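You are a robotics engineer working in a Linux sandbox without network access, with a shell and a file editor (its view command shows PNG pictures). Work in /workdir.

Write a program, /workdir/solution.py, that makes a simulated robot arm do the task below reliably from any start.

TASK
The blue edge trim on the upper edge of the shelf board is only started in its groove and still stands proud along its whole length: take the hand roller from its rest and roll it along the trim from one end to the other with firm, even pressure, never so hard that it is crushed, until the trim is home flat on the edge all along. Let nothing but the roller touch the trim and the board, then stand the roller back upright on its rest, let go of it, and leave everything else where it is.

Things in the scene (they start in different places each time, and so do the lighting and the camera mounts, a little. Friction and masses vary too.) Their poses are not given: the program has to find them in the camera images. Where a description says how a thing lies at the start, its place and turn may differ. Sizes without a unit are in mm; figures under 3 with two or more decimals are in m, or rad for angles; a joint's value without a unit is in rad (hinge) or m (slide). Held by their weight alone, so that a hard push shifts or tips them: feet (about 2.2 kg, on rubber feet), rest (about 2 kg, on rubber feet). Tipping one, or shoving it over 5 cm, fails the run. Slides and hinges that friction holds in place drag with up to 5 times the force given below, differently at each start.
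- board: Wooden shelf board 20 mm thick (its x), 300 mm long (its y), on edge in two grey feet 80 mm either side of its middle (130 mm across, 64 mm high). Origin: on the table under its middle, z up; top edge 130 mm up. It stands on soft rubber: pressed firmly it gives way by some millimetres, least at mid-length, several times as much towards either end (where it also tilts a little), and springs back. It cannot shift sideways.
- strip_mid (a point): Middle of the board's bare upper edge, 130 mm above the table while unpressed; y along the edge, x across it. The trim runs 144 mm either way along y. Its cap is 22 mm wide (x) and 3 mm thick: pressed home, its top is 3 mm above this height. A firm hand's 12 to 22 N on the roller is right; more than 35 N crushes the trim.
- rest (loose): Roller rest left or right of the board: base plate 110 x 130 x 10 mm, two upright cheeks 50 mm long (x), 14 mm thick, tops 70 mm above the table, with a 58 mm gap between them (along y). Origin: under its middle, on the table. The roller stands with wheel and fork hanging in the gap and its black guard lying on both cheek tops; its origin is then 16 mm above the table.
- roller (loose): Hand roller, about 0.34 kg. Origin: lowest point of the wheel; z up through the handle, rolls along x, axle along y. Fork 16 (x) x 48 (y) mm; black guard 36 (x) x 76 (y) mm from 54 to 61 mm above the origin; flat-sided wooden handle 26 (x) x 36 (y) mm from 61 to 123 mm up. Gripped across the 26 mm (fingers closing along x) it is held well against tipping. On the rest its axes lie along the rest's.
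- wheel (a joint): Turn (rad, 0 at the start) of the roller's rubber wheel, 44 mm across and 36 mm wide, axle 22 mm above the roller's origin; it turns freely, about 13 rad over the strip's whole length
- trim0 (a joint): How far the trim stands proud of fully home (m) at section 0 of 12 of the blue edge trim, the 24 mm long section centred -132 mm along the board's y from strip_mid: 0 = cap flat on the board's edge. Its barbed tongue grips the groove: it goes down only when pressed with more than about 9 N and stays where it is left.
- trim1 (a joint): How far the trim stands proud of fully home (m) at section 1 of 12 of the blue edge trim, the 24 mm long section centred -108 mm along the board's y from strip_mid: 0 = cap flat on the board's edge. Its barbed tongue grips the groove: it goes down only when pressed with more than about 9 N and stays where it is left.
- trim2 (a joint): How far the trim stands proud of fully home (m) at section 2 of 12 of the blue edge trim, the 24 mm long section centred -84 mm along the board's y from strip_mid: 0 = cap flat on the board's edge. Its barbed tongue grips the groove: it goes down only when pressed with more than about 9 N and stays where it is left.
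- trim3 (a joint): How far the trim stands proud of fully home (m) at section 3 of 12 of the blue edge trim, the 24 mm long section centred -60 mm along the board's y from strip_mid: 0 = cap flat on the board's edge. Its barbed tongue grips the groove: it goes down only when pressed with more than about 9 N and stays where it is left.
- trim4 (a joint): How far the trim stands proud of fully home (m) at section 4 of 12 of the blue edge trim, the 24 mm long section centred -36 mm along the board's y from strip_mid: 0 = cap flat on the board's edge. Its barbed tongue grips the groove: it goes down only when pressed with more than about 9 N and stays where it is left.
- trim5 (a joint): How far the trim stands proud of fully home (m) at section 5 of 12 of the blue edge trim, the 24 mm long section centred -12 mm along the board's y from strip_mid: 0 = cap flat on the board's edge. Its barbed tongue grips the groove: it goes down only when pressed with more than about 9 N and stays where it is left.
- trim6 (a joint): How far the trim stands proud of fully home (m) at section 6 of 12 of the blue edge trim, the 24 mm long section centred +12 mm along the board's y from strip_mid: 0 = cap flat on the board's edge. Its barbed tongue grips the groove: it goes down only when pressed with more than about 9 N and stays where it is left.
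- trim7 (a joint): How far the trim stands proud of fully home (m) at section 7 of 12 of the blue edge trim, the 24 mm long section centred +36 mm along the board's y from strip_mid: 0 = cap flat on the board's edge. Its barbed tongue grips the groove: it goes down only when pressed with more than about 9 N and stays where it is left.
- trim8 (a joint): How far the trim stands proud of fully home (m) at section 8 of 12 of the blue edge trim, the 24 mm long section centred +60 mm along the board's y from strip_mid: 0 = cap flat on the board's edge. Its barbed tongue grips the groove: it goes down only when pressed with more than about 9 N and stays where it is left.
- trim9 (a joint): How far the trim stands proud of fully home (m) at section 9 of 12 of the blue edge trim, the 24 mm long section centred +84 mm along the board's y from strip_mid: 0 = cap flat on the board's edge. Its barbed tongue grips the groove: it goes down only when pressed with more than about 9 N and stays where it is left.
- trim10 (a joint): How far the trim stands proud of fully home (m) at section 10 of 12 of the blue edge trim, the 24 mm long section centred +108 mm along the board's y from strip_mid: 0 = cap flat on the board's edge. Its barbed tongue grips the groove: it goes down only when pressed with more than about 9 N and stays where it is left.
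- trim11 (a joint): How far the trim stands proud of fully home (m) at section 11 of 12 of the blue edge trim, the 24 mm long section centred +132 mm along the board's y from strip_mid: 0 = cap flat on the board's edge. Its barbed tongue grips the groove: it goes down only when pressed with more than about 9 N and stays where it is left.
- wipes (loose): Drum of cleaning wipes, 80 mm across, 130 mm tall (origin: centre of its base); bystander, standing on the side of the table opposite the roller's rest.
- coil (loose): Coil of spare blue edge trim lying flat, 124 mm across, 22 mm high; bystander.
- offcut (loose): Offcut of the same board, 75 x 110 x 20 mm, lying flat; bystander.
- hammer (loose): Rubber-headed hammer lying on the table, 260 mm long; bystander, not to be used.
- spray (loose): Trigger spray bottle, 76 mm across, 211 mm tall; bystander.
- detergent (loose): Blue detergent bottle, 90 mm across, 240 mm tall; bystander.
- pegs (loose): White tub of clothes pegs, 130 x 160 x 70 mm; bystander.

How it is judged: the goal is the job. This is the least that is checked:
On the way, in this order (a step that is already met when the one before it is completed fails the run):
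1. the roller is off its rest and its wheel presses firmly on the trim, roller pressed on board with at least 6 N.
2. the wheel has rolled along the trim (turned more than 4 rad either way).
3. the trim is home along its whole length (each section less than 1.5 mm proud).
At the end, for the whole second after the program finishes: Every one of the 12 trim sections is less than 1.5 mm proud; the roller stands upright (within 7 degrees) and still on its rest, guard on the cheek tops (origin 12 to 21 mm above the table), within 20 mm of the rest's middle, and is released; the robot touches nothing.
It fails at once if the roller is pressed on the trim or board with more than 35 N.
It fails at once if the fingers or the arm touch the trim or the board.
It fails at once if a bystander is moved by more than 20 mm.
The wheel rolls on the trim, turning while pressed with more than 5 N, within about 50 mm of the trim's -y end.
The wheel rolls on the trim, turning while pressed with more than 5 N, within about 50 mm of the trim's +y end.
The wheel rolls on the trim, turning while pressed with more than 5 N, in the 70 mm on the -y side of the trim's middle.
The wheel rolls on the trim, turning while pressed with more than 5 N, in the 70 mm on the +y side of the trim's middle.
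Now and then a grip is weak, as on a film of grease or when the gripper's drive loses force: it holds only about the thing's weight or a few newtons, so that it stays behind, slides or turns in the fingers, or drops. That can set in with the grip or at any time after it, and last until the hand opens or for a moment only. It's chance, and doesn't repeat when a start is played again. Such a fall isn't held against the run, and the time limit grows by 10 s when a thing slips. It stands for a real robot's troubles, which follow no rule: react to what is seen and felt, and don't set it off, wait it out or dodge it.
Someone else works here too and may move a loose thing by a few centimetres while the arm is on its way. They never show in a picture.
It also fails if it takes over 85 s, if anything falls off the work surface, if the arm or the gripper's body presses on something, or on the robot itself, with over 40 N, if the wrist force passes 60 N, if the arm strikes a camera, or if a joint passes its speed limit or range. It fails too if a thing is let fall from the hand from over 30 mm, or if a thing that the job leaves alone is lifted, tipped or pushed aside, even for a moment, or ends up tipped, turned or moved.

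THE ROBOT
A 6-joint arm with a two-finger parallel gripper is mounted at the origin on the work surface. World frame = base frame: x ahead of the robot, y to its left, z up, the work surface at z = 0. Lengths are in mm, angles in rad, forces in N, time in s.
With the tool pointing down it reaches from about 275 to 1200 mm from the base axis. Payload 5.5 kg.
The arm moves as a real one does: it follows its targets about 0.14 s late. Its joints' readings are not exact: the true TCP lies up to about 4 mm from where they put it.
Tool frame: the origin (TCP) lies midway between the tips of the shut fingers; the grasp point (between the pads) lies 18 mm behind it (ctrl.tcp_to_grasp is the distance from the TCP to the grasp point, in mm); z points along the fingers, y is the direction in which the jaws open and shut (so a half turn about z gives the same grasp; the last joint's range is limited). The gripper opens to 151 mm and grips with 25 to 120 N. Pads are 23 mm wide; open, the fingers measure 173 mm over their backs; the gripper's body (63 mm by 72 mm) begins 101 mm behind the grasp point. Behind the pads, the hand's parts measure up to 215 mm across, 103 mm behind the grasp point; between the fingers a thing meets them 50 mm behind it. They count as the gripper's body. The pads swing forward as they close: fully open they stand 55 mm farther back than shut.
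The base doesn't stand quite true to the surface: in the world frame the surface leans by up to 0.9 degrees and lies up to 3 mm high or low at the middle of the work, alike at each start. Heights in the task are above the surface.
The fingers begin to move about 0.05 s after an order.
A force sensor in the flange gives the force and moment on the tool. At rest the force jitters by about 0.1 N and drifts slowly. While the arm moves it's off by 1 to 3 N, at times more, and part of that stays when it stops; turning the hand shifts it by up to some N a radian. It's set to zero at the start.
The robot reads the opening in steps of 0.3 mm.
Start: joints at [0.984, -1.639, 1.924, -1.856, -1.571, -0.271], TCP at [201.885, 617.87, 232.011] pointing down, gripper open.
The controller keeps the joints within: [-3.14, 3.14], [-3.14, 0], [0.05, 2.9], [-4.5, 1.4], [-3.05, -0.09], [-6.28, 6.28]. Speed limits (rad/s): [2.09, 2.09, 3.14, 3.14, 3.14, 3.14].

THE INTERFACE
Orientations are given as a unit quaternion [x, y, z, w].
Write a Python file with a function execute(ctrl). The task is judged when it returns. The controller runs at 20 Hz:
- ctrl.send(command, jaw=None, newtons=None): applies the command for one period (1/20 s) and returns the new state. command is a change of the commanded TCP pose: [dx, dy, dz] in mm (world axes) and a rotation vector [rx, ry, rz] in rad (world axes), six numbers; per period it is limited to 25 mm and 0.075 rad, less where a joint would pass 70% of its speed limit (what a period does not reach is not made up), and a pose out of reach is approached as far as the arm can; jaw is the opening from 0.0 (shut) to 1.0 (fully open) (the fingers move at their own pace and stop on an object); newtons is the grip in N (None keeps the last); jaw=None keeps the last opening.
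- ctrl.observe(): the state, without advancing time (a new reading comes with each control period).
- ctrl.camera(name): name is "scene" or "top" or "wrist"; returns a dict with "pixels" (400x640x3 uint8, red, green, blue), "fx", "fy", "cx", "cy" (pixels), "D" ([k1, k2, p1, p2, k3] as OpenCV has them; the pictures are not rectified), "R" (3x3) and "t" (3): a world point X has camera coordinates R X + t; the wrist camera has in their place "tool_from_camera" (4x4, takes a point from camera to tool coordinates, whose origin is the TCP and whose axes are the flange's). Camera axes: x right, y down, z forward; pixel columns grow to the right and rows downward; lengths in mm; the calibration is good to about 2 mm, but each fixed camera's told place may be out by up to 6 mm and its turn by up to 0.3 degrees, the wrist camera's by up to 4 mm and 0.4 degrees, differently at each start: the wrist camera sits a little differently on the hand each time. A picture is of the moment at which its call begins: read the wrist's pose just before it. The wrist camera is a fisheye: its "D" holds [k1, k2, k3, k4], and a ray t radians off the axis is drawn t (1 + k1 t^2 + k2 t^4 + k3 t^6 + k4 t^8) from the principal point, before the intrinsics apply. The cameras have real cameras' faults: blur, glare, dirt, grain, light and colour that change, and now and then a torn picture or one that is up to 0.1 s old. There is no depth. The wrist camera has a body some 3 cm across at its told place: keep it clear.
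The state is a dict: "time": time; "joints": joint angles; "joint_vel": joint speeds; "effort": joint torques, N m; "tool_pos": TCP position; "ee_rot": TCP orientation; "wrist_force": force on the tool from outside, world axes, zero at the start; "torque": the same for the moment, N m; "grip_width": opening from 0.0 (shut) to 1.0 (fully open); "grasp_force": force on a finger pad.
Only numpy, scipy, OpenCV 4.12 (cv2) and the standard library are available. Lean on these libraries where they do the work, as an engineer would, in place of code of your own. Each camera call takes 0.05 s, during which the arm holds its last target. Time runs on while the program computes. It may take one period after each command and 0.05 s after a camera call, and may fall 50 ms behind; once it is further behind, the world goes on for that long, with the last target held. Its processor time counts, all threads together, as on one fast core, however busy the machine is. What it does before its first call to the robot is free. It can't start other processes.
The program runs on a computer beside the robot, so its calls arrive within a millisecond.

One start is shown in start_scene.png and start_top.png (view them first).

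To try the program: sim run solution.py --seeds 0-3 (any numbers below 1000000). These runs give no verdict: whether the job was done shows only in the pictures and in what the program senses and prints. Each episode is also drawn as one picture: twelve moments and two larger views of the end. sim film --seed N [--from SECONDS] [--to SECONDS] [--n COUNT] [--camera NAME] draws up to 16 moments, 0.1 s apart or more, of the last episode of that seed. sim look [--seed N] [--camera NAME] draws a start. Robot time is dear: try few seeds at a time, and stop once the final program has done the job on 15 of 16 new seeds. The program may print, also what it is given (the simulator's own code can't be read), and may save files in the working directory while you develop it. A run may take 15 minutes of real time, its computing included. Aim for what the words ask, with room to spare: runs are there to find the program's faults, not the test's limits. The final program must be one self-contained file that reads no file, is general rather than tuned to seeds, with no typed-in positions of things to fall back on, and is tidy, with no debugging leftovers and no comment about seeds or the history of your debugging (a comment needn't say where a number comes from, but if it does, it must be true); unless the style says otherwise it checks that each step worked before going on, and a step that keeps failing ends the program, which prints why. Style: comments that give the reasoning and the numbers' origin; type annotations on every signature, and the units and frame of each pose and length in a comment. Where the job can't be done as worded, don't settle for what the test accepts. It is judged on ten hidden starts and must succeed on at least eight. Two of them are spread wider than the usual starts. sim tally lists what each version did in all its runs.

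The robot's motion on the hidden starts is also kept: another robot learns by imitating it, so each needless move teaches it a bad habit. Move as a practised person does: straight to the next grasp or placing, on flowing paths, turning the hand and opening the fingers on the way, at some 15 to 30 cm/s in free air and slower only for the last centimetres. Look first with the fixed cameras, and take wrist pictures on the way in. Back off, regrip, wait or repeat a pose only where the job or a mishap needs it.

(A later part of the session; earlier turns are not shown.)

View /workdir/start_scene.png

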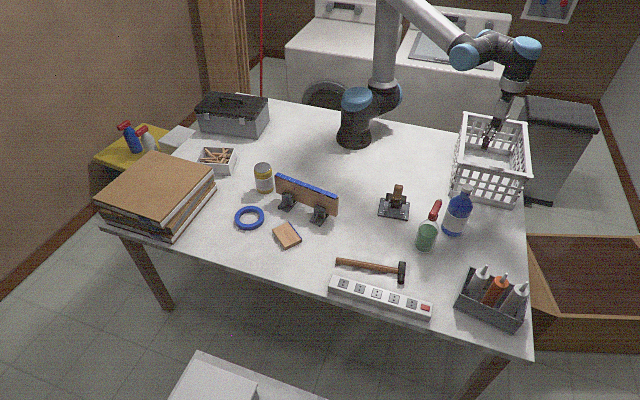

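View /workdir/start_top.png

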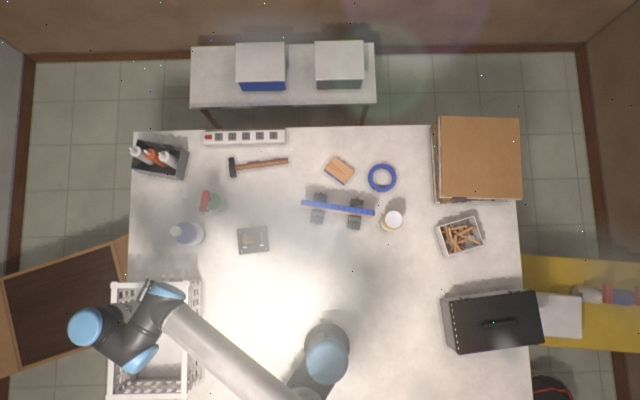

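```bash
cd /workdir; cat > v4.py <<'E'
from pl import *
from base import TABLE_AXES as A
P=[];np.set_printoptions(precision=3,suppress=True,linewidth=200)
for n in map(int,sys.argv[1:]):
    log,shots=load(n);a=arr(log);t=a['time'];F=a['wrist_force'];p=a['tool_pos']@A
    k=np.where((F[:,2]>2)&(p[:,2]>180)&(p[:,2]<218)&(t>6))[0];i=np.arange(k[0]-8,k[-1]+4)
    F=F[i]-F[k[0]-14:k[0]-9].mean(0);T=a['torque'][i]-a['torque'][k[0]-14:k[0]-9].mean(0);p=p[i];t=t[i]
    d=p[:,:2]-p[10,:2];j=np.linalg.norm(d,axis=1).argmax();e=d[j]/np.linalg.norm(d[j]);s=d@e-141
    D=-(T[:,0]*e[1]-T[:,1]*e[0])/.4; L=(T[:,:2]@e)/.4
    P+=[panel(t,[F[:,2],-F[:,:2]@e,D,L],f'{n} F, drag',900,260),panel(t,p[:,2]+F[:,2]*(.19+.245*(s/132)**2),'level',600,260),panel(a['time'],[a['grasp_force'],a['wrist_force'][:,2]],'grasp',480,260)]
cv2.imwrite('pics/a.png',np.vstack([np.hstack(P[k:k+3]) for k in range(0,len(P),3)]))
E
python3 v4.py 3 4 5 6 7 8; python3 - <<'E'
from pl import *
I=[]
for n in range(3,9):
    log,shots=load(n);h=[s for s in shots if s[1]['grasp_force']>10]
    for i in (0,2,4,-8,-7,-6,-5,-2): I.append(h[i][2]['pixels'][60:340,205:445,::-1])
mont(I,8,'pics/b.png')
E
```

View /workdir/pics/a.png

View /workdir/pics/b.png

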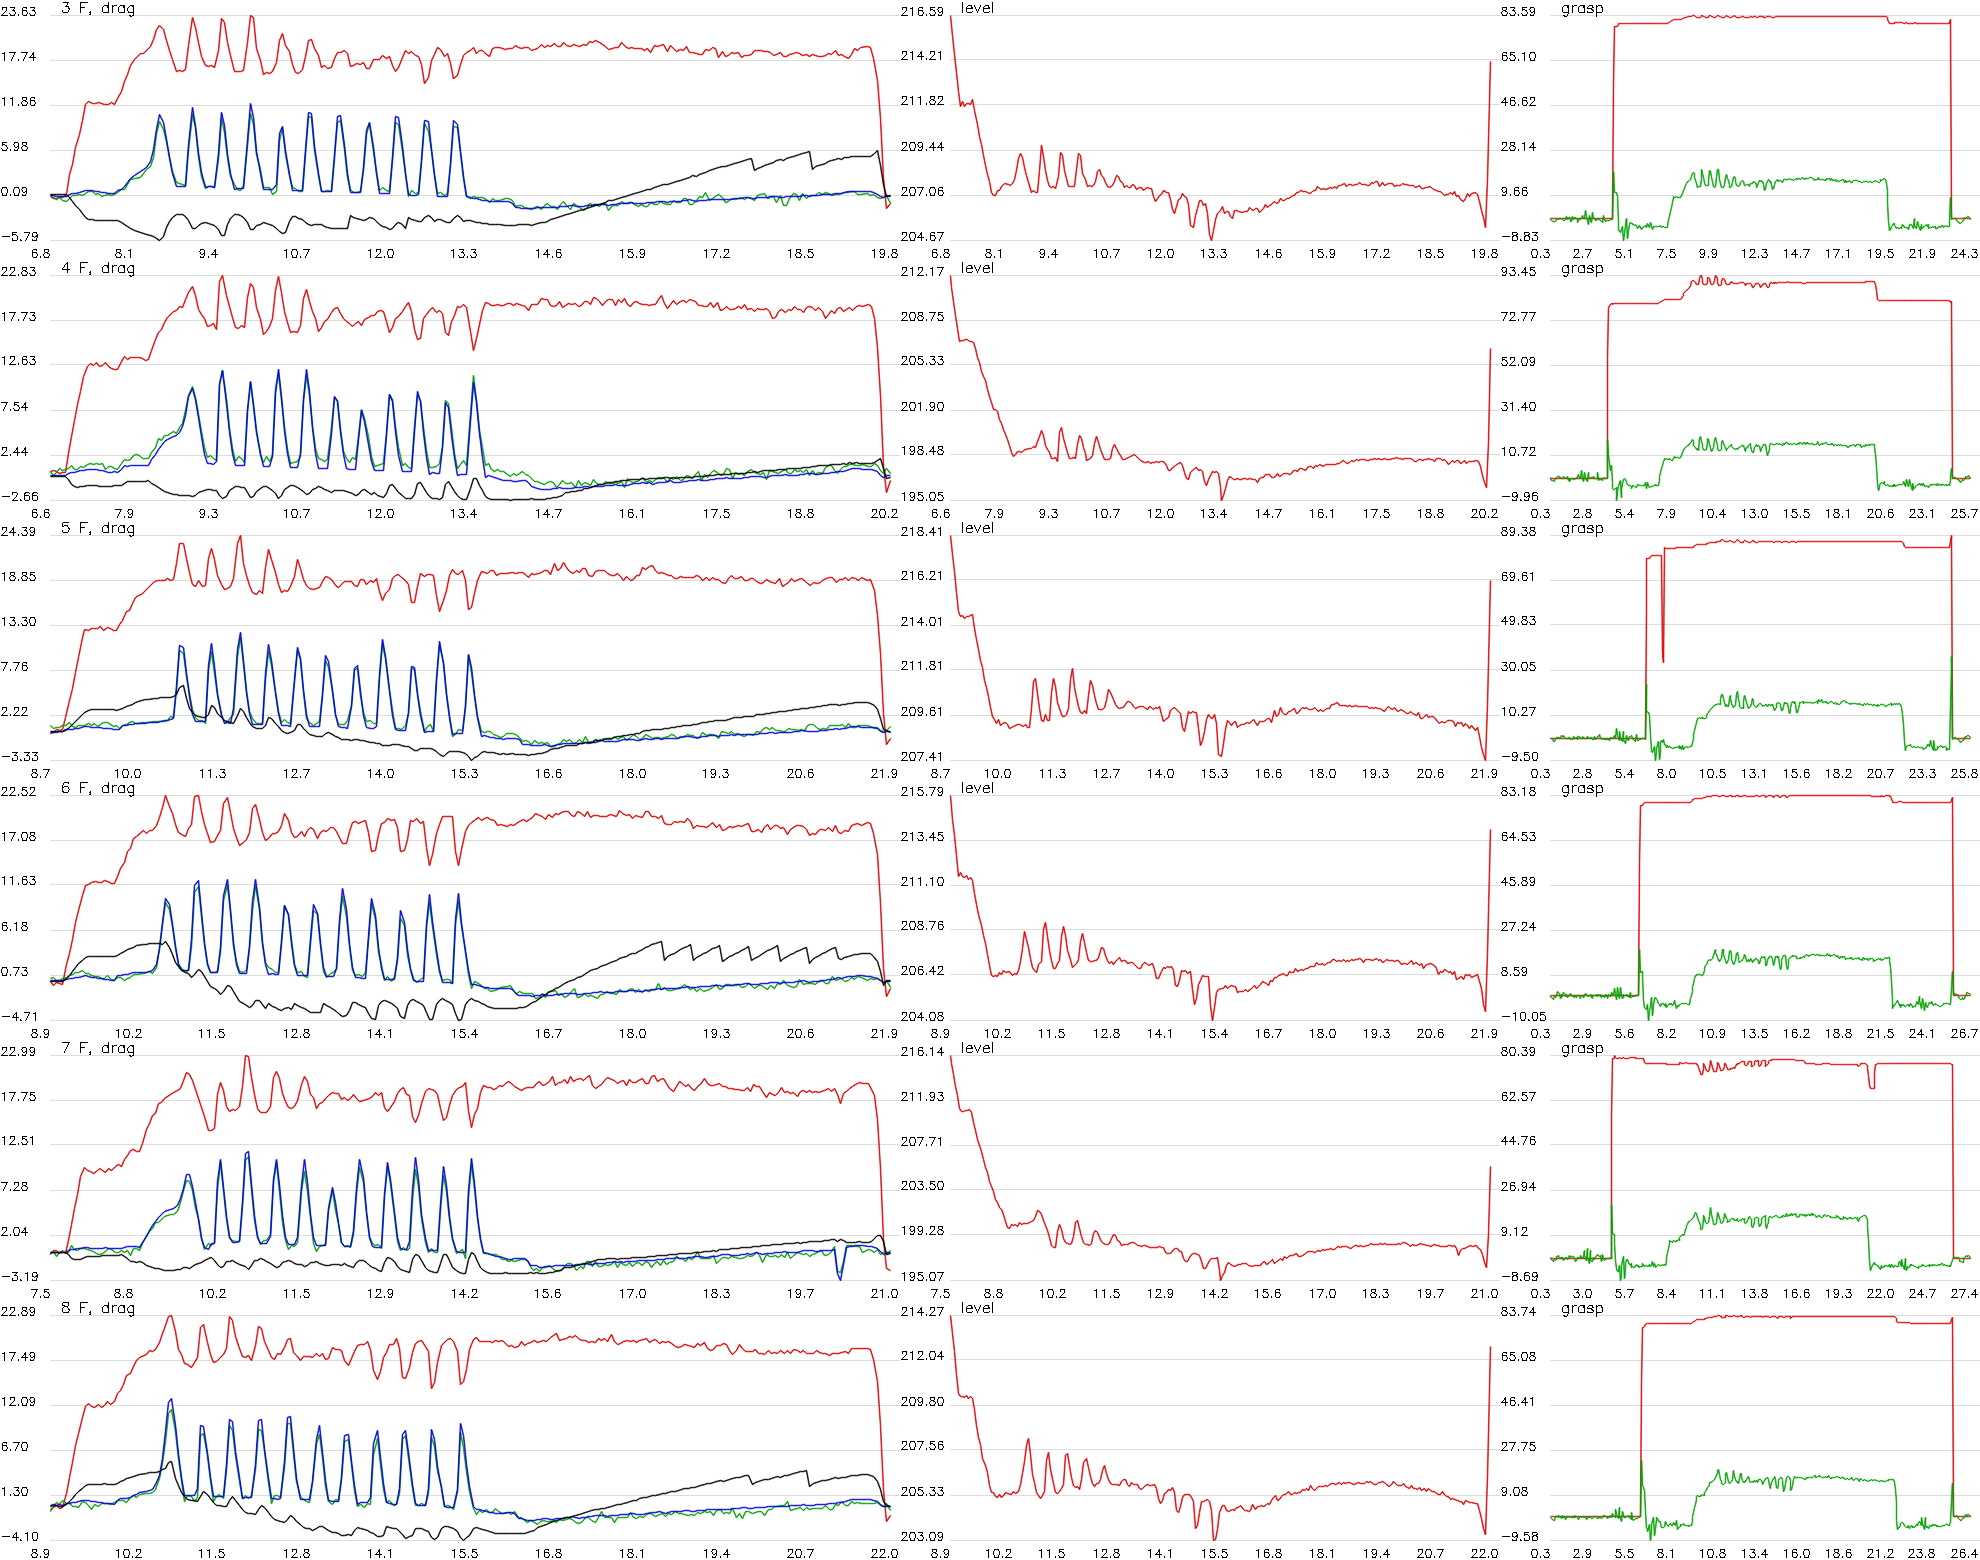

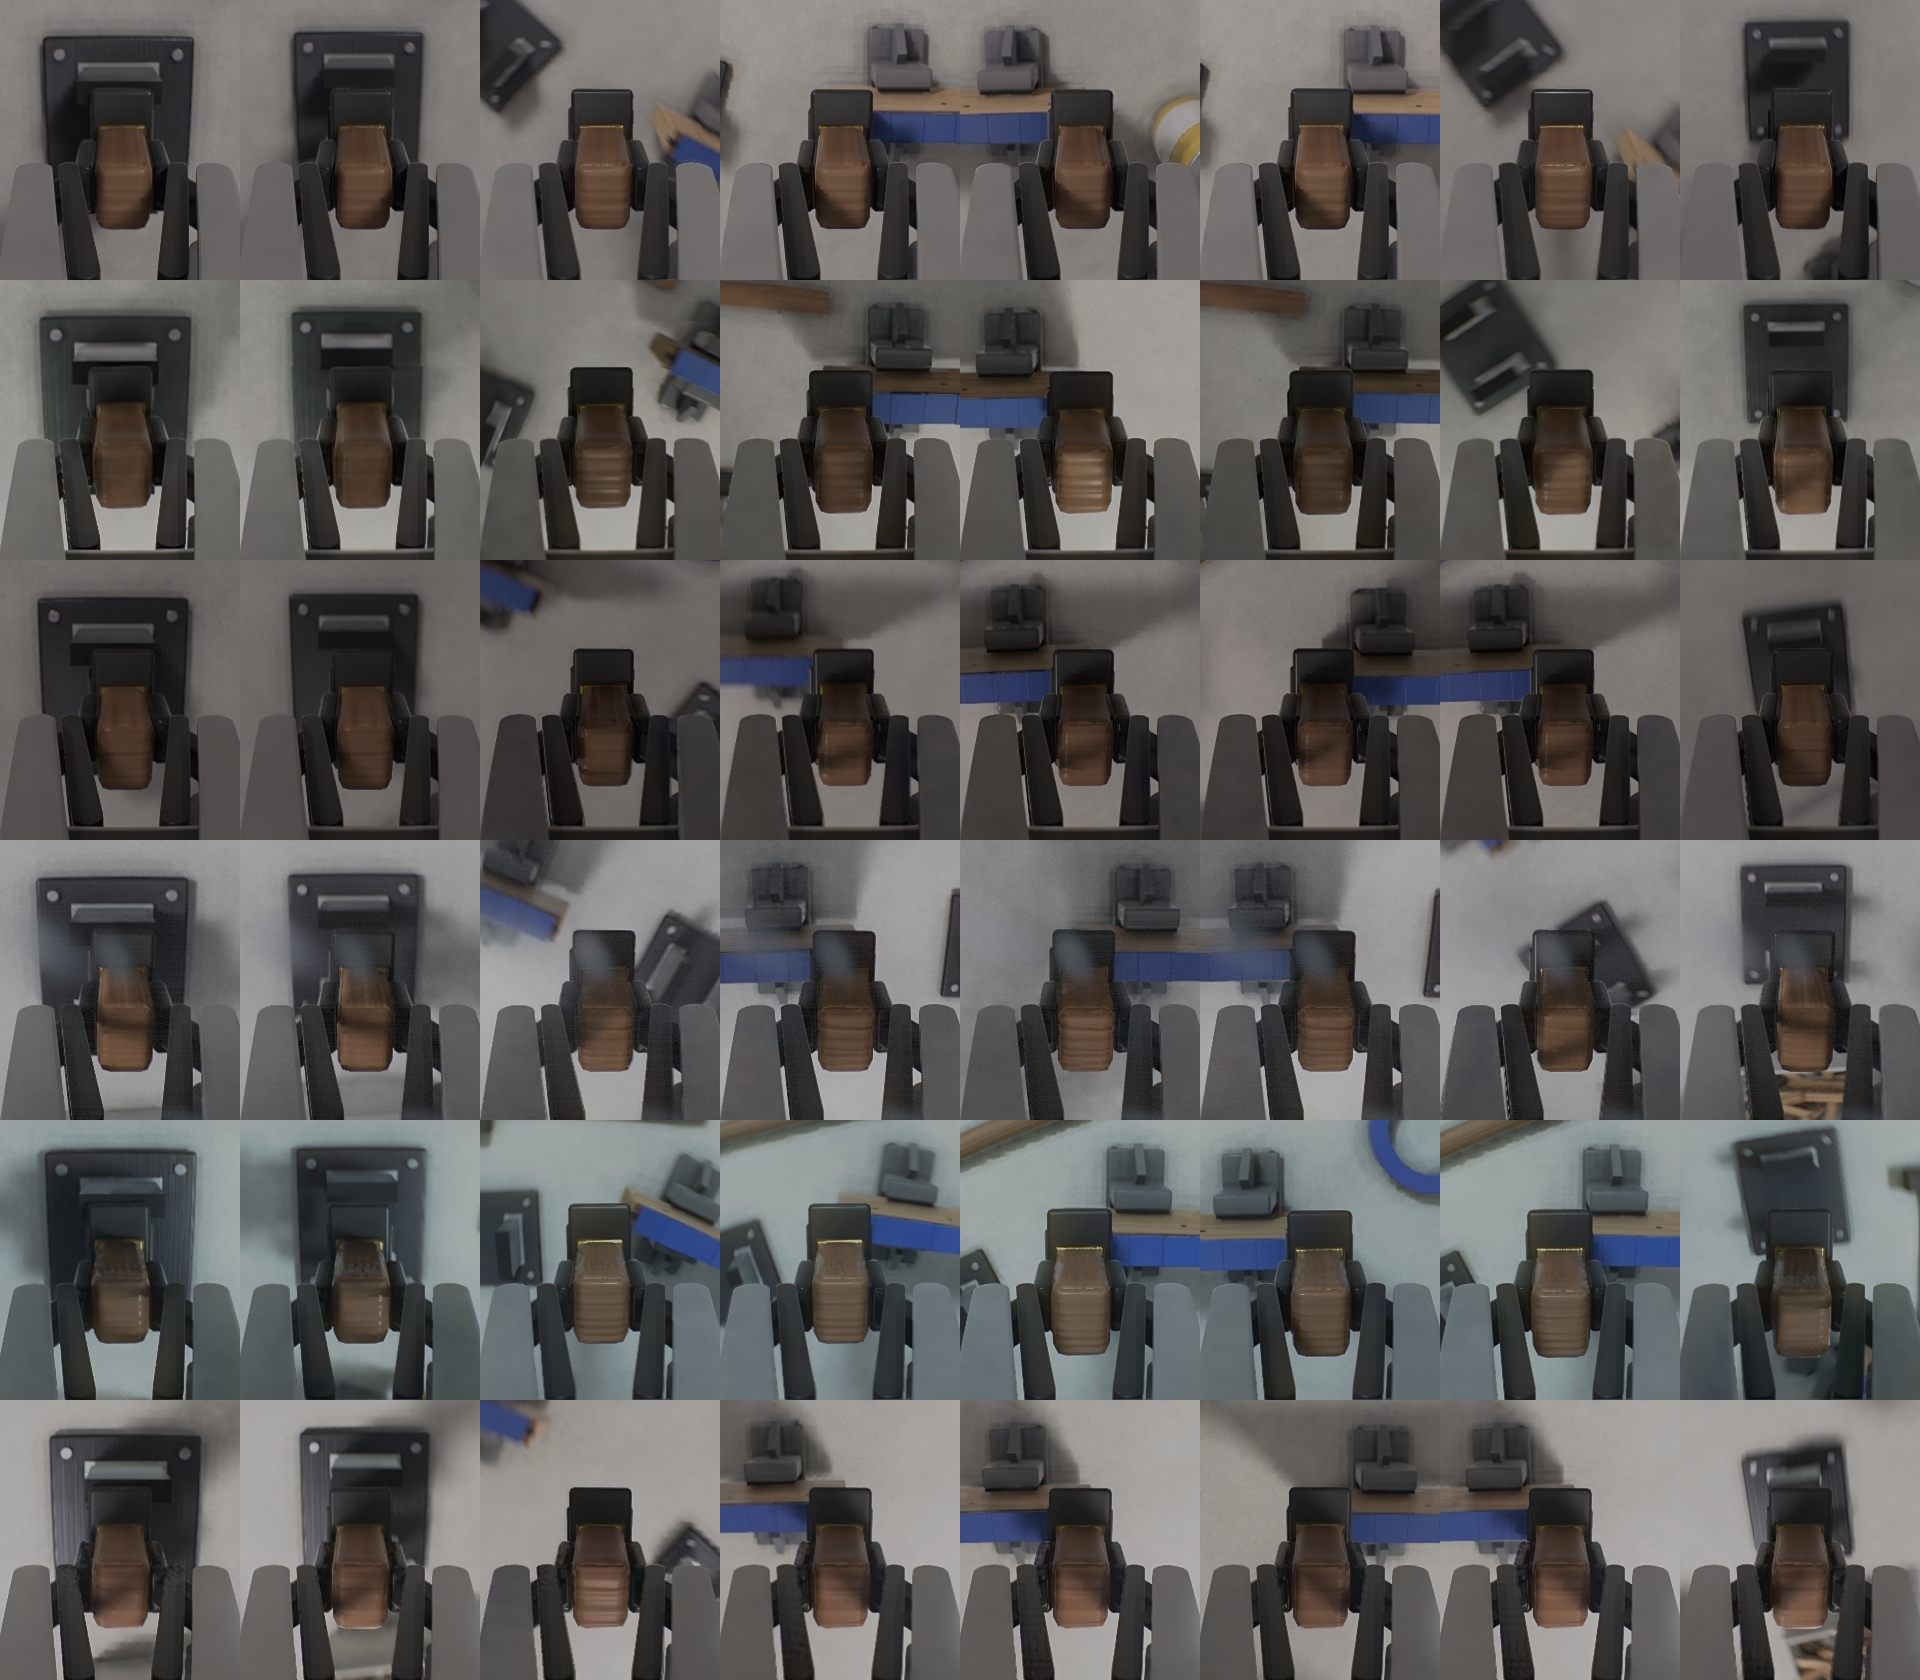

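```bash
cd /workdir; python3 - <<'E'
v=open('base.py').read()
def rep(s,x,y):
    assert s.count(x)==1,x
    return s.replace(x,y)
v=rep(v,"TRIM_HOME + 3.0 ","TRIM_HOME + 4.7 ")
v=rep(v,"from typing","from collections import deque\nfrom typing")
v=rep(v,v[v.index('def nearest_half_turn'):v.index('# ------------------------------------------------------------------------------')],'')
v=rep(v,'''says why."""
''','''says why."""


class EmptyHand(Exception):
    """The roller is not in the fingers although it should be; worth another try."""
''')
v=v.replace('to_world','on_table').replace('World positions (mm)','Table-frame positions (mm)').replace('of world points (..., 3)','of table-frame points (..., 3), mm')
v=v.replace('World points of a level','Points (mm) of a level').replace('the world point middle on the table','the point middle on the table')
v=v.replace(', world axes','').replace('dyaw], world)','dyaw])').replace('dyaw], world','dyaw], mm and rad')
v=rep(v,'''as none, N
''','''as none, N
        self.recent: deque[Array] = deque(maxlen=12)  # latest wrist forces, N
        self.holding = False        # whether the roller ought to be in the fingers
''')
v=rep(v,'''    @property
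    def time_left''','''    @property
    def width(self) -> float:
        """Measured opening between the pads, mm."""
        return self.state["grip_width"] * JAW_SPAN

    @property
    def squeezing(self) -> bool:
        """Whether the pads press with most of the force ordered."""
        return self.state["grasp_force"] > 0.7 * GRIP

    @property
    def time_left''')
v=rep(v,'''    def halt(self)''','''    def steer(self, goal: Array) -> None:
        """Bend the motion under way so that it ends at the pose goal; picture noise is ignored."""
        change = goal - self.goal
        distance = np.linalg.norm(change[:3])
        if distance > 0.7 or abs(change[3]) > 0.015:
            self.plan(change, 0.3 + max(distance / NEAR_SPEED, abs(change[3]) / TURN_RATE))

    def travel(self, goal: Array, height: float, wait: float) -> None:
        """Plan one arch to the pose goal: up to height (TCP, mm), across from wait s on, and down."""
        change = goal - self.goal
        duration = max(np.hypot(*change[:2]) / CRUISE, abs(change[3]) / TURN_RATE) + RAMP
        half_way = self.goal[:2] + change[:2] / 2
        bow = half_way * max(0.0, 380 / np.linalg.norm(half_way) - 1)  # the reach ends 275 mm from the base
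        rise, fall = height - self.goal[2], height - goal[2]
        self.plan([0, 0, rise, 0], abs(rise) / CRUISE + RAMP)
        self.plan(change * [1, 1, 0, 1], duration, wait, [*bow, 0, 0])
        # The way down lasts a second at least: that is when the sharp wrist pictures are taken.
        self.plan([0, 0, -fall, 0], max(1.0, abs(fall) / NEAR_SPEED + RAMP), wait + duration - RAMP)

    def halt(self)''')
v=rep(v,'''    def step(self)''','''    def stop_descent(self) -> None:
        """Halt, and take back the part of a descent that the lagging arm has not made yet."""
        self.halt()
        self.goal[2] = self.pose[2]

    def zero_force(self) -> None:
        """Count the force of the last 0.6 s as none: the sensor shifts as the arm moves and turns."""
        self.tare = np.median(self.recent, axis=0)

    def step(self)''')
v=rep(v,'''JAW_SPAN, GRIP)
''','''JAW_SPAN, GRIP)
        self.recent.append(self.force + self.tare)
        if self.holding and self.width < 1.4 * HANDLE_HALF[0]:
            raise EmptyHand("the roller slid out of the fingers")
''')
v=rep(v,"TURN_RATE = 1.2 ","NEAR_SPEED = 150.0  # mm/s on the way down to a thing\nTURN_RATE = 1.2 ")
v=rep(v,'''                points.append(sign * face.half[axis] * normal + along * np.eye(3)[1 - axis] + [0, 0, face.height])
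''','''                points.append(sign * face.half[axis] * normal + along * np.eye(3)[1 - axis])
''')
v=rep(v,"np.array(points), np","np.array(points) + [0, 0, face.height], np")
v=rep(v,"offsets = np.arange(-window, window + 0.1, 0.25)\n","offsets = np.arange(-window, window + 0.1, 0.25)  # so 4 samples are 1 mm\n")
v=rep(v,"    total /= 2 *","    # Long sides weigh more, but not in proportion, or the trim's short ends would hardly count.\n    total /= 2 *")
v=rep(v,"< 0.35:\n","< 0.35:  # the real things scored 0.6 to 1 in trials\n")
v=rep(v,v[v.index("    fit = least_squares(lambda offset"):v.index("\n\n# ---------------------------------------------------------------------------------------- moving")],
'''    pixels_per_mm = np.column_stack([outline(unit)[0] - expected for unit in np.eye(2)])
    return np.append(np.linalg.solve(pixels_per_mm, centroids[patch] - reach), 0.0)


def handle_end_row(view: View) -> float | None:
    """Wrist-picture row at which the gripped handle ends; None if no wood shows between the fingers."""
    first, last, columns = 120, 335, slice(314, 336)  # the strip of the picture between the pads
    wood = gaussian_filter1d(woodiness(view.rgb[first:last, columns].mean(1)), 1.5)
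    low, high = np.percentile(wood, (20, 85))
    if high - low < 0.04:
        return None
    runs = np.flatnonzero(np.diff(wood > low + 0.4 * (high - low), prepend=False, append=False)).reshape(-1, 2)
    return float(first + runs[np.diff(runs).argmax(), 1])
''')
job='''

# --------------------------------------------------------------------------------------- the job

HOLD = GUARD_TOP + 12.0   # TCP above the roller's origin, mm: low on the handle, clear of the guard
PAD_PUSH = 1.3            # mm that the closing pads add to that; measured by touch
OPEN = 60.0               # mm between the pads on the way to and from the handle
HOVER = 75.0              # mm above the grasp: the fingers clear the handle, the wheel the cheeks
TRIM_HOVER = 9.0          # mm of air under the wheel from which the trim is felt for
CLEAR_OF_BOTTLES = 275.0  # TCP height, mm; the tallest bystander has 240
CARRY = HOLD + TRIM_PROUD + 35.0  # TCP height, mm, at which the wheel clears the board
PRESSES = (18.5, 22.0, 22.0, 22.0)  # N for each pass, within the 12 to 22 asked for; a section took 12
ROLL_SPEED = 55.0         # mm/s: about nine force readings on each 24 mm section
# The wheel (radius 22) meets a 4.7 mm step 13.6 mm ahead.  To sink the end section without leaning
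# on the next it must be 134 to 146 mm out, and the tilting board carries its edge 2 mm farther.
START_AT = 142.0          # mm from the trim's middle
STOP_AT = 138.0           # likewise: well onto the last section
DRAG_LEAD = 9.0           # mm before a joint between sections at which the drag peaks; measured
SLID = 4.0                # mm of movement in the fingers that counts as a slip; the noise is 1 to 2


def give(along: float) -> float:
    """How far the board sinks under the wheel (mm/N) at along mm from its middle; fitted to trials."""
    return 0.19 + 0.245 * (along / 132) ** 2


def steps_felt(track: Array) -> Array:
    """Places (mm along the pass) where the wheel met a proud section; track rows are [place, drag N].

    Pushing a section down drags with 8 to 12 N, rolling on flat trim with about 1 N.
    """
    places = np.arange(track[0, 0], track[-1, 0], 1.0)
    drag = np.interp(places, np.maximum.accumulate(track[:, 0]), track[:, 1])
    return places[find_peaks(drag, prominence=3.5, distance=15)[0]]


class Job:
    """The task's steps, and what is known of the scene and of the roller in the hand."""

    def __init__(self, ctrl: Any) -> None:
        self.arm = Arm(ctrl)
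        for _ in range(5):
            found = survey(self.arm.look("top"), self.arm.look("scene"))
            if found:
                break
        else:
            raise Failure("the fixed cameras do not show the board and the rest")
        # Poses.  Their z takes up the wrist camera's mounting error, so the hand's height ignores it.
        self.board, self.rest = found
        self.hold = HOLD                   # TCP above the roller's origin, mm, as gripped or last felt
        self.end_row: float | None = None  # the handle's end in the wrist picture when it was gripped
        self.slide = 0.0                   # mm it is seen to hang lower than hold says
        self.trim_home = False
        print('survey',*found)#D

    # Places

    def over_rest(self, lift: float, offset: Any = (0, 0, 0)) -> Array:
        """Hand pose lift mm above holding the seated roller, which is offset (mm, rest's frame)."""
        x, y, _ = on_table(self.rest, offset)
        return np.array([x, y, SEATED + self.hold + max(self.slide, 0.0) + lift, self.rest[3] + np.pi / 2])

    def over_trim(self, along: float) -> Array:
        """Hand pose with the wheel just above the trim, along mm on the board's y from its middle."""
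        x, y, _ = on_table(self.board, [0, along, 0])
        return np.array([x, y, TRIM_PROUD + self.hold + max(self.slide, 0.0) + TRIM_HOVER, self.board[3]])

    @property
    def trim_axis(self) -> Array:
        """Unit vector along the board's y."""
        return turn(self.board[3])[:, 1]

    def along(self, pose: Array) -> float:
        """How far (mm) a pose lies along the board's y from the trim's middle."""
        return float((pose - self.board)[:3] @ self.trim_axis)

    # Looking with the wrist camera

    def sight_rest(self, view: View) -> bool:
        """Update the rest's pose from a wrist picture; False if its plate does not show clearly."""
        holding = self.arm.holding  # a held roller hides too much of the plate to tell its distance
        middle = self.rest[:3] * [1, 1, holding]
        guess, score = search(view, PLATE, middle, 160, self.rest[3] + np.radians(np.arange(-30, 31, 6)), holding)
        pose, share = fit_outline(view, PLATE, guess, holding, fit_height=not holding)
        print(' rest',round(self.arm.state['time'],2),self.arm.pose,pose,round(score,2),round(share,2),round(self.slide,1))#D
        if score < 0.4 or share < 0.3:
            return False
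        self.rest = pose
        return True

    def sight_slide(self, view: View) -> None:
        """Update slide: the handle's end moves up the wrist picture by about a row per mm it sinks."""
        row = handle_end_row(view)
        if row is not None and self.end_row is not None:
            slide = self.end_row - row - (self.hold - HOLD - PAD_PUSH)
            self.slide = slide if abs(slide) > SLID else 0.0

    def aim_at_handle(self, view: View) -> Array | None:
        """Hand pose above the roller on its rest; None if the handle is not seen there."""
        plate_seen = self.sight_rest(view)
        offset = handle_offset(view, self.rest)
        print('    handle',offset)#D
        if offset is None:
            return None
        goal = self.over_rest(HOVER, offset)
        if not plate_seen:  # glare can wash the plate out; the handle then marks the rest
            self.rest[:2] = goal[:2]
        elif np.abs(offset).max() > 20:  # wood that far off the middle is not standing on the cheeks
            return None
        return goal

    def aim_at_rest(self, view: View) -> Array | None:
        """Hand pose with the held roller above the rest's gap; None if the rest is not seen."""
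        self.sight_slide(view)
        return self.over_rest(HOVER) if self.sight_rest(view) else None

    def aim_at_trim(self, view: View, along: float) -> Array | None:
        """Hand pose above the trim, along mm from its middle; None if the trim is not seen."""
        self.sight_slide(view)
        yaws = self.board[3] + np.radians(np.arange(-15, 16, 2.5))
        guess, score = search(view, TRIM, self.board[:3], 220, yaws, holding=True)
        pose, share = fit_outline(view, TRIM, guess, holding=True)
        print(' trim',round(self.arm.state['time'],2),self.arm.pose,pose,round(score,2),round(share,2),round(self.slide,1))#D
        if score < 0.4 or share < 0.35:
            return None
        self.board = pose
        return self.over_trim(along)

    def close_in(self, aim: Callable[[View], Array | None], lead: float) -> bool:
        """Steer the end of the planned motion by wrist pictures, since things may have been moved.

        Returns lead s before the motion ends, so that the next one flows out of it.  Two pictures
        must agree, as one may be torn or stale; False if they never do.
        """
        arm = self.arm
        arm.run(-0.95)
        last = None
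        for _ in range(14):
            goal = aim(arm.look("wrist"))
            steady = False
            if goal is not None:
                arm.steer(goal)
                steady = (last is not None and np.linalg.norm((goal - last)[:2]) < 3
                          and np.linalg.norm((goal - arm.pose)[:2]) < 4)
                last = goal
            for _ in range(3):
                arm.step()
                if steady and arm.time_left <= lead:
                    return True
        return False

    # Taking the roller

    def grip(self) -> None:
        """Shut the fingers and check that they have the handle."""
        arm = self.arm
        arm.opening = 0.0
        for count in range(16):
            before = arm.width
            arm.step()
            if count > 1 and before - arm.width < 2:  # they take two periods to get going
                break
        print('grip',arm.state['time'],arm.pose,arm.state['grasp_force'],arm.width,arm.force)#D
        if abs(arm.width - 2 * HANDLE_HALF[0]) > 5:
            raise EmptyHand("the fingers did not close on the handle")
        arm.holding, self.hold, self.slide = True, HOLD + PAD_PUSH, 0.0

    def pick_up(self, first_try: bool) -> None:
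        """Go to the roller on its rest and grip its handle across the flats."""
        arm = self.arm
        arm.opening = OPEN
        if first_try:
            arm.travel(self.over_rest(HOVER), CLEAR_OF_BOTTLES, 0.1)
        if not self.close_in(self.aim_at_handle, RAMP):
            if not first_try:
                raise Failure("the roller is not standing on its rest, and I cannot pick it up from elsewhere")
            arm.steer(self.over_rest(HOVER))  # the handle is hard to see, but it starts on the rest
            arm.run()
        arm.zero_force()
        arm.plan([0, 0, -HOVER, 0], HOVER / NEAR_SPEED + RAMP)
        while arm.time_left > 0:
            arm.step()
            if arm.force[2] > 10:
                arm.stop_descent()
                raise EmptyHand("a finger met something on the way down to the handle")
        for _ in range(3):
            self.grip()
            if arm.squeezing:
                self.end_row = handle_end_row(arm.look("wrist"))
                return
            print("The grip has no force; gripping again.")
            self.let_go(OPEN)
        raise Failure("the gripper keeps gripping without force")

    def let_go(self, opening: float) -> None:
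        """Open the fingers to opening mm and give the pads time to come off the handle."""
        self.arm.holding, self.arm.opening = False, opening
        self.hold, self.slide = HOLD, 0.0
        self.arm.run(0.15)

    def carry_to_trim(self) -> bool:
        """Take the roller to the trim's nearer end; False if it slides while still above the rest."""
        arm = self.arm
        along = START_AT * np.sign(self.along(self.rest))
        self.board[2] = self.rest[2]
        arm.travel(self.over_trim(along), CARRY, 0.5)  # in 0.5 s the wheel is out of the cheeks
        for _ in range(10):
            arm.step()
        self.sight_slide(arm.look("wrist"))
        if self.slide > 0:
            self.sight_slide(arm.look("wrist"))  # one bad picture is no reason to turn back
        if self.slide > 2 * SLID:
            print("The roller slid on lifting; standing it back for a new grip.")
            arm.halt()
            return False
        if not self.close_in(lambda view: self.aim_at_trim(view, along), 0.2):
            self.put_back()
            raise Failure("the wrist camera gives no steady sight of the trim")
        return True

    # Rolling

    def press(self, newtons: float) -> None:
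        """Play one period while steering the hand's height towards that force on the wheel."""
        arm = self.arm
        softness = give(self.along(arm.sent))
        # Making up 15% of the error per period stays calm with the arm's lag of three periods.
        arm.goal[2] -= np.clip(0.15 * softness * (newtons - arm.force[2]), -2.0, 1.0)
        arm.step()
        arm.goal[2] -= newtons * (give(self.along(arm.sent)) - softness)  # follow the known sag

    def felt_hold(self) -> float:
        """TCP above the roller's origin (mm), supposing the wheel stands on trim that is home."""
        arm = self.arm
        along = self.along(arm.pose)
        tilt_by_drag = 0.0018 * along * (arm.force @ self.trim_axis)  # give()'s tilt, on a 130 mm lever
        return arm.pose[2] + arm.force[2] * give(along) - tilt_by_drag - TRIM_HOME

    def bear_down(self, newtons: float) -> None:
        """Lower the wheel onto the trim until it presses with about that force."""
        for _ in range(120):
            self.press(newtons)
            if self.arm.force[2] > newtons - 2:
                return
            if self.felt_hold() < GUARD_TOP - 6:  # lower than even the guard on the fingertips allows
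                break
        raise Failure("the wheel does not come to bear on the trim")

    def regrip(self, newtons: float) -> None:
        """Renew a slipping grip while the trim carries the roller, then press again."""
        arm = self.arm
        print("The roller slipped in the fingers; gripping it anew on the trim.")
        print('   at',arm.state['time'],self.along(arm.pose),self.felt_hold(),self.hold,arm.state['grasp_force'])#D
        arm.halt()
        for _ in range(30):
            if arm.force[2] < 7:  # with the lag this ends near the roller's own 3.3 N
                break
            self.press(2.0)
        self.let_go(2 * HANDLE_HALF[0] + 4)  # so little that the pads still keep it upright
        arm.steer(np.array([*arm.goal[:2], TRIM_HOME + HOLD, arm.goal[3]]))
        arm.run()
        self.grip()
        self.bear_down(newtons)

    def roll_once(self, newtons: float) -> Array:
        """Roll to the trim's other end; gives rows of [place (mm, growing on the way), drag (N)]."""
        arm = self.arm
        heading = -np.sign(self.along(arm.pose))
        track = []
        for regrips_left in (2, 1, 0):  # after two, the guard against the fingertips bears the load
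            holds = deque([self.felt_hold()], maxlen=5)
            way = heading * STOP_AT - self.along(arm.goal)
            arm.plan([*self.trim_axis * way, 0], abs(way) / ROLL_SPEED + RAMP)
            for _ in range(round(arm.time_left / PERIOD) + 1):
                if regrips_left and (abs(np.median(holds) - self.hold) > SLID or not arm.squeezing):
                    break
                self.press(newtons)
                holds.append(self.felt_hold())
                track.append([heading * self.along(arm.pose), -heading * arm.force @ self.trim_axis])
                if np.median(holds) < GUARD_TOP - 8:
                    raise Failure("the wheel has come off the trim")
            else:
                break
            self.regrip(newtons)
        self.hold = float(np.median(holds))
        return np.array(track)

    def roll_home(self) -> None:
        """Roll until the trim is felt to be home; as a rule once."""
        self.arm.zero_force()
        self.bear_down(PRESSES[0])
        print('down',self.arm.state['time'],self.felt_hold(),self.arm.force)#D
        sunk = 0
        for newtons in PRESSES:
            track = self.roll_once(newtons)
            steps = steps_felt(track)
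            print('pass',self.arm.state['time'],len(steps),'centre',steps.mean()+DRAG_LEAD if len(steps) else 0,'hold',self.hold,steps)#D
            # A step at every joint means that each section sank before the next was met.  The steps
            # also tell where the trim really lies, and so whether both end sections had their turn.
            if len(steps) == SECTIONS - 1:
                start, stop = track[[0, -1], 0] - (steps.mean() + DRAG_LEAD)
                self.trim_home = start < -135 and stop > 126
            else:  # or what was pushed down before is now flat all along
                self.trim_home = len(steps) == 0 and sunk > SECTIONS / 2
            if self.trim_home:
                return
            sunk += len(steps)
            print(f"Felt {len(steps)} steps, which leaves doubt that the trim is home; rolling back.")
        self.put_back()
        raise Failure("the trim does not go home at the pressure allowed")

    # Standing the roller back

    def feel_for_rest(self) -> float:
        """Sink until the roller touches; gives how far (mm) above its seat that is."""
        arm = self.arm
        seat = self.over_rest(0)[2]
        while arm.force[2] < 3:
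            if arm.pose[2] < SEATED + GUARD_TOP - 8:
                raise Failure("the rest is not under the roller")
            arm.goal[2] -= 0.35  # 7 mm/s, because this contact is hard: some 25 N/mm
            arm.step()
        arm.stop_descent()
        print('touch',arm.state['time'],arm.pose[2] - seat,arm.force)#D
        return arm.pose[2] - seat

    def put_back(self) -> None:
        """Lower the roller between the cheeks until its guard lies on them, let go and rise clear."""
        arm = self.arm
        self.return_to_rest()
        sure = self.close_in(self.aim_at_rest, RAMP) and self.slide == 0
        arm.zero_force()
        # Go briskly to just above the seat, or, if in doubt, only to just above the cheeks.
        fall = arm.goal[2] - self.over_rest(5.0 if sure else CHEEK_TOP - SEATED + 6)[2]
        arm.plan([0, 0, -fall, 0], abs(fall) / 110 + RAMP)
        while arm.time_left > 0.15:
            was_squeezing = arm.squeezing
            arm.step()
            if arm.force[2] > 6 or (was_squeezing and not arm.squeezing):
                arm.stop_descent()
                arm.run(0.2)
        for aside in (6, -6, 12, -12, None):  # mm along the rest's y; the fork has 5 mm of play a side
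            if self.feel_for_rest() < 20:     # fork or wheel on a cheek would be 30 to 54 mm up
                break
            if aside is None:
                raise Failure("the roller does not go in between the cheeks")
            print("The roller caught on a cheek; trying a little to the side.")
            arm.plan([0, 0, 4, 0], 0.3)
            arm.run()
            arm.steer(np.array([*self.over_rest(0, [0, aside, 0])[:2], *arm.goal[2:]]))
            arm.run(0.15)
        self.let_go(OPEN)
        arm.plan([0, 0, self.over_rest(HOVER)[2] - arm.goal[2], 0], HOVER / CRUISE + RAMP)

    def return_to_rest(self) -> None:
        """Plan the way to above the rest: over the board, unless the hand is there already."""
        goal = self.over_rest(HOVER)
        if np.linalg.norm((goal - self.arm.goal)[:2]) < 30:
            self.arm.steer(goal)
        else:
            self.arm.travel(goal, CARRY + max(self.slide, 0.0), 0.3)

    def roller_stands(self) -> bool:
        """Finish the rise and look whether the handle is over the rest's middle."""
        self.arm.run(0.05)
        for _ in range(3):
            view = self.arm.look("wrist")
            self.sight_rest(view)
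            offset = handle_offset(view, self.rest)
            print('final',offset)#D
            if offset is not None and np.linalg.norm(offset) < 10:
                return True
        return False

    def run(self) -> None:
        """Do the steps in order, starting over from the rest after a mishap."""
        for attempt in range(4):
            try:
                self.pick_up(first_try=attempt == 0)
                if not self.trim_home and self.carry_to_trim():
                    self.roll_home()
                self.put_back()
            except EmptyHand as mishap:
                print(f"Mishap: {mishap}; looking for the roller on its rest.")
                self.arm.halt()
                self.let_go(OPEN)
                self.return_to_rest()
            if self.trim_home and self.roller_stands():
                return
        raise Failure("four tries did not leave the trim home and the roller standing on its rest")


def execute(ctrl: Any) -> None:
    """Entry point: do the job, or print why it had to be given up."""
    try:
        Job(ctrl).run()
        print("Done: the trim is home and the roller stands on its rest.")
    except Failure as failure:
        print(f"Stopped: {failure}.")
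'''
open('work.py','w').write(v+job)
E
./go.sh work.py 9-16 | grep -v -e '^     rest' -e handle -e drawn
```

```text
seed 9: ran (22.61 s, 0.16 s of it while the program computed)
  peaks (forces smoothed over 0.04 s; joint_speed as a share of its limit): {'wrist_N': 20.93, 'joint_speed': 0.52}
    survey [643.82 -14.12   0.     0.16] [ 550.61 -301.53   -0.      0.33]
    grip 5.9083 [ 548.67 -301.85   89.57    1.91] 78.80630202729208 23.932698938992047 [-9.16  2.47 13.71]
     trim 7.96 [ 641.26 -185.77  245.33    0.54] [644.45 -17.71  -0.86   0.12] 0.58 0.45 0.0
     trim 8.16 [ 654.53 -169.18  245.01    0.34] [640.56 -15.59  -0.86   0.14] 0.51 0.3 0.0
     trim 8.36 [ 661.58 -159.36  241.06    0.17] [637.05 -16.72  -0.86   0.16] 0.58 0.72 0.0
     trim 8.56 [ 661.64 -158.49  233.01    0.13] [635.97 -16.85  -0.86   0.17] 0.58 0.68 0.0
    down 10.4083 73.9393073703149 [-3.16 -1.91 16.86]
    pass 16.0083 11 centre -1.288797982084402 hold 73.77725282977019 [-135.74 -110.74  -85.74  -60.74  -33.74   -8.74   15.26   38.26   65.26   90.26  113.26]
    touch 20.3583 0.013837721328641805 [-1.61  2.89  5.74]
    final [1.21 1.06 0.  ]
    Done: the trim is home and the roller stands on its rest.
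seed 10: ran (22.55 s, 0.15 s of it while the program computed)
  peaks (forces smoothed over 0.04 s; joint_speed as a share of its limit): {'wrist_N': 22.43, 'joint_speed': 0.3}
    survey [594.23 -46.38   0.    -0.22] [473.19 347.11   0.     0.27]
    grip 3.75 [474.5  343.6   90.09   1.85] 78.54154016373741 23.932698938992047 [-2.11 -1.34 14.46]
     trim 6.05 [595.94 139.77 245.33   0.17] [595.23 -46.31  -1.7   -0.19] 0.97 0.68 0.0
     trim 6.25 [610.54 115.36 245.07  -0.03] [594.07 -49.38  -1.7   -0.19] 0.84 0.7 0.0
     trim 6.45 [620.37  96.62 241.42  -0.17] [593.41 -49.03  -1.7   -0.21] 0.8 0.73 0.0
     trim 6.65 [621.28  91.11 233.5   -0.19] [593.72 -48.87  -1.7   -0.2 ] 0.78 0.77 0.0
    down 8.4 78.08343371959847 [-3.67  1.69 16.53]
    The roller slipped in the fingers; gripping it anew on the trim.
       at 9.85 82.32412497542238 78.79522811434947 74.3 87.1735332137905
    grip 10.85 [609.21  23.97 206.45  -0.21] 79.84759515908081 23.932698938992047 [-0.54  0.96  9.1 ]
    pass 15.7 11 centre 1.2976886870942712 hold 75.00506314400627 [-134.98 -108.98  -82.98  -57.98  -31.98   -6.98   18.02   43.02   68.02   93.02  117.02]
    touch 20.3 0.7101455776238765 [-1.28  0.46  3.05]
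    final [-4.81  0.77  0.  ]
    Done: the trim is home and the roller stands on its rest.
seed 11: ran (22.91 s, 0.16 s of it while the program computed)
  peaks (forces smoothed over 0.04 s; joint_speed as a share of its limit): {'wrist_N': 22.29, 'joint_speed': 0.5}
    survey [ 426.28 -114.45    0.     -0.28] [ 346.1  -427.86   -0.     -0.3 ]
    grip 6.1583 [ 348.57 -435.59   89.45    1.28] 78.63699260179601 23.932698938992047 [-5.63  6.64 14.45]
     trim 8.06 [ 377.58 -294.59  245.44    0.09] [ 429.55 -116.92   -8.87   -0.32] 0.97 0.67 0.0
     trim 8.26 [ 382.35 -271.29  245.13   -0.11] [ 428.3  -113.11   -8.87   -0.31] 0.84 0.72 0.0
     trim 8.46 [ 385.14 -254.55  241.14   -0.28] [ 425.9  -111.84   -8.86   -0.29] 0.8 0.73 0.0
     trim 8.66 [ 385.14 -249.49  233.03   -0.31] [ 425.3  -111.31   -8.86   -0.28] 0.79 0.77 0.0
    down 10.6083 73.7110563776082 [-4.23  0.6  16.95]
    pass 16.2083 11 centre -3.0109716834910714 hold 73.0234413680223 [-137.74 -111.74  -88.74  -61.74  -36.74  -10.74   13.26   38.26   63.26   87.26  113.26]
    touch 20.6583 0.5301599528486776 [-1.88  4.54 10.35]
    final [-0.08  1.42  0.  ]
    Done: the trim is home and the roller stands on its rest.
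seed 12: ran (20.69 s, 0.14 s of it while the program computed)
  peaks (forces smoothed over 0.04 s; joint_speed as a share of its limit): {'wrist_N': 21.51, 'joint_speed': 0.32}
    survey [617.18  57.79   0.    -0.2 ] [589.64 356.44   0.    -0.31]
    grip 4.0917 [585.2  351.5   89.5    1.26] 79.13459504081402 23.932698938992047 [-3.   -2.55  8.01]
     trim 5.89 [628.68 237.96 245.26   0.19] [619.69  52.3    0.97  -0.17] 0.9 0.57 0.0
     trim 6.09 [636.89 216.54 245.01  -0.01] [617.61  47.79   0.97  -0.17] 0.85 0.62 0.0
     trim 6.29 [642.42 196.91 241.3   -0.15] [616.55  48.08   0.98  -0.19] 0.81 0.78 0.0
     trim 6.49 [642.42 189.32 233.36  -0.17] [616.47  48.16   0.98  -0.19] 0.79 0.77 0.0
    down 8.3917 73.53110343362161 [-3.43  1.74 16.64]
    pass 13.9917 11 centre -3.8059016441367657 hold 72.77537971711465 [-138.26 -113.26  -88.26  -63.26  -38.26  -13.26   13.74   36.74   62.74   87.74  112.74]
    touch 18.4417 0.8049444502277083 [-5.22 -2.79 10.81]
    final [-1.02  1.91  0.  ]
    Done: the trim is home and the roller stands on its rest.
seed 13: ran (31.42 s, 0.12 s of it while the program computed)
  peaks (forces smoothed over 0.04 s; joint_speed as a share of its limit): {'wrist_N': 21.1, 'joint_speed': 0.35}; upsets: ['feet was moved 32 mm at 5.8 s']
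    survey [454.76  28.84   0.    -0.14] [379.41 342.3    0.    -0.4 ]
    grip 3.525 [377.27 338.94  89.42   1.17] 78.62581372261047 23.932698938992047 [-8.32 -1.18 14.18]
     trim 5.22 [447.72 215.86 245.41   0.22] [452.47  21.16  -0.21  -0.14] 0.96 0.53 0.0
     trim 5.42 [462.38 189.93 244.97   0.02] [450.43  11.84  -0.2   -0.14] 0.88 0.62 0.0
     trim 5.62 [471.22 167.28 240.69  -0.12] [449.97  11.93  -0.2   -0.14] 0.83 0.72 0.0
     trim 5.83 [470.98 156.26 232.48  -0.14] [434.46  -0.43  -0.2   -0.1 ] 0.74 0.22 0.0
     trim 6.03 [470.26 152.62 224.58  -0.14] [430.68 -25.47  -0.19  -0.14] 0.78 0.45 0.0
     trim 6.22 [469.98 152.13 221.08  -0.14] [430.48 -25.86  -0.18  -0.14] 0.78 0.43 0.0
     trim 6.42 [464.8  142.09 220.72  -0.14] [432.69 -12.44  -0.17  -0.14] 0.79 0.52 0.0
     trim 6.62 [454.34 122.44 220.74  -0.14] [432.47 -13.99  -0.16  -0.14] 0.78 0.67 0.0
     trim 6.83 [451.84 122.79 220.69  -0.14] [432.46 -14.22  -0.15  -0.14] 0.79 0.58 0.0
    down 8.275 76.29039343383911 [-3.46  3.41 16.92]
    pass 13.875 11 centre -8.127114590210176 hold 72.10305437668006 [-141.58 -117.58  -93.58  -66.58  -41.58  -16.58    8.42   33.42   57.42   82.42  107.42]
    Felt 11 steps, which leaves doubt that the trim is home; rolling back.
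    pass 19.375 1 centre 136.47724990620452 hold 74.20547033035996 [127.48]
    Felt 1 steps, which leaves doubt that the trim is home; rolling back.
    pass 24.875 0 centre 0 hold 71.75683077427755 []
    touch 29.175 1.8349523244635009 [-2.54 -2.1   6.32]
    final [2.35 1.08 0.  ]
    Done: the trim is home and the roller stands on its rest.
seed 14: ran (22.47 s, 0.12 s of it while the program computed)
  peaks (forces smoothed over 0.04 s; joint_speed as a share of its limit): {'wrist_N': 21.87, 'joint_speed': 0.49}
    survey [520.8  -19.81   0.     0.22] [ 427.   -335.49   -0.      0.18]
    grip 5.875 [ 431.12 -343.1    89.44    1.75] 78.84842367224337 23.932698938992047 [-4.11  3.82 10.78]
     trim 7.72 [ 520.46 -205.95  245.38    0.61] [518.41 -28.23   1.25   0.23] 0.91 0.67 0.0
     trim 7.92 [ 536.23 -182.02  245.08    0.41] [518.45 -27.79   1.25   0.23] 0.85 0.62 0.0
     trim 8.12 [ 548.   -167.54  241.65    0.26] [521.62 -27.27   1.25   0.21] 0.79 0.67 0.0
     trim 8.32 [ 550.57 -166.19  233.76    0.23] [522.08 -27.32   1.26   0.22] 0.79 0.8 0.0
    down 10.225 73.53175727260609 [-3.31 -1.8  16.9 ]
    pass 15.825 11 centre 0.08366211252436706 hold 73.46356520721932 [-132.92 -108.92  -83.92  -57.92  -33.92   -8.92   16.08   41.08   65.08   90.08  116.08]
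    touch 20.225 0.05990000445741828 [-1.89  3.    7.87]
    final [-1.67 -0.36  0.  ]
    Done: the trim is home and the roller stands on its rest.
seed 15: ran (30.53 s, 0.13 s of it while the program computed)
  peaks (forces smoothed over 0.04 s; joint_speed as a share of its limit): {'wrist_N': 22.28, 'joint_speed': 0.49}
    survey [481.54 -16.43   0.    -0.27] [ 392.29 -405.63    0.     -0.13]
    grip 6.2833 [ 392.77 -415.19   90.08    1.45] 78.3901584148407 23.932698938992047 [ 2.39  5.94 16.22]
     trim 8.33 [ 432.94 -205.8   245.42    0.07] [480.31 -20.82   2.02  -0.27] 0.86 0.6 0.0
     trim 8.53 [ 438.8  -175.93  244.91   -0.12] [482.91 -16.79   2.02  -0.28] 0.84 0.68 0.0
     trim 8.73 [ 441.89 -158.97  240.38   -0.25] [483.18 -16.4    2.03  -0.27] 0.8 0.78 0.0
     trim 8.93 [ 443.29 -154.66  232.07   -0.27] [483.44 -16.32   2.03  -0.27] 0.79 0.78 0.0
    down 10.6333 74.87474781180947 [-4.33 -1.68 16.8 ]
    pass 16.2333 11 centre -5.1863611781080525 hold 73.76592243407569 [-139.82 -112.82  -88.82  -63.82  -38.82  -13.82   11.18   35.18   60.18   85.18  110.18]
    touch 28.2833 0.5274828155787645 [-1.37  3.68  9.27]
    final [-5.52  2.21  0.  ]
    Done: the trim is home and the roller stands on its rest.
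seed 16: ran (20.9 s, 0.15 s of it while the program computed)
  peaks (forces smoothed over 0.04 s; joint_speed as a share of its limit): {'wrist_N': 22.49, 'joint_speed': 0.36}; upsets: ['feet was moved 20 mm at 6.6 s']
    survey [455.1  -86.66   0.    -0.1 ] [335.35 271.87  -0.     0.28]
    grip 3.75 [341.51 275.6   89.61   1.85] 78.6222771847315 23.932698938992047 [-3.53 -1.   12.2 ]
     trim 6.0 [447.06  93.48 245.38   0.24] [457.44 -88.64   0.03  -0.08] 0.71 0.68 0.0
     trim 6.2 [460.06  71.06 244.81   0.04] [457.13 -87.48   0.04  -0.08] 0.71 0.73 0.0
     trim 6.4 [468.08  55.62 240.19  -0.07] [456.38 -87.38   0.04  -0.09] 0.76 0.77 0.0
     trim 6.6 [468.3   53.89 231.86  -0.08] [456.5  -86.84   0.04  -0.09] 0.72 0.75 0.0
    down 8.5 73.91405576712464 [-5.81  2.09 17.09]
    pass 14.1 11 centre -3.2581299865588296 hold 73.21239043492275 [-137.44 -112.44  -87.44  -61.44  -37.44  -12.44   14.56   37.56   61.56   86.56  113.56]
    touch 18.65 0.5086202095203873 [-3.96 -1.85 11.35]
    final [-1.07  1.1   0.  ]
    Done: the trim is home and the roller stands on its rest.
8 run
```

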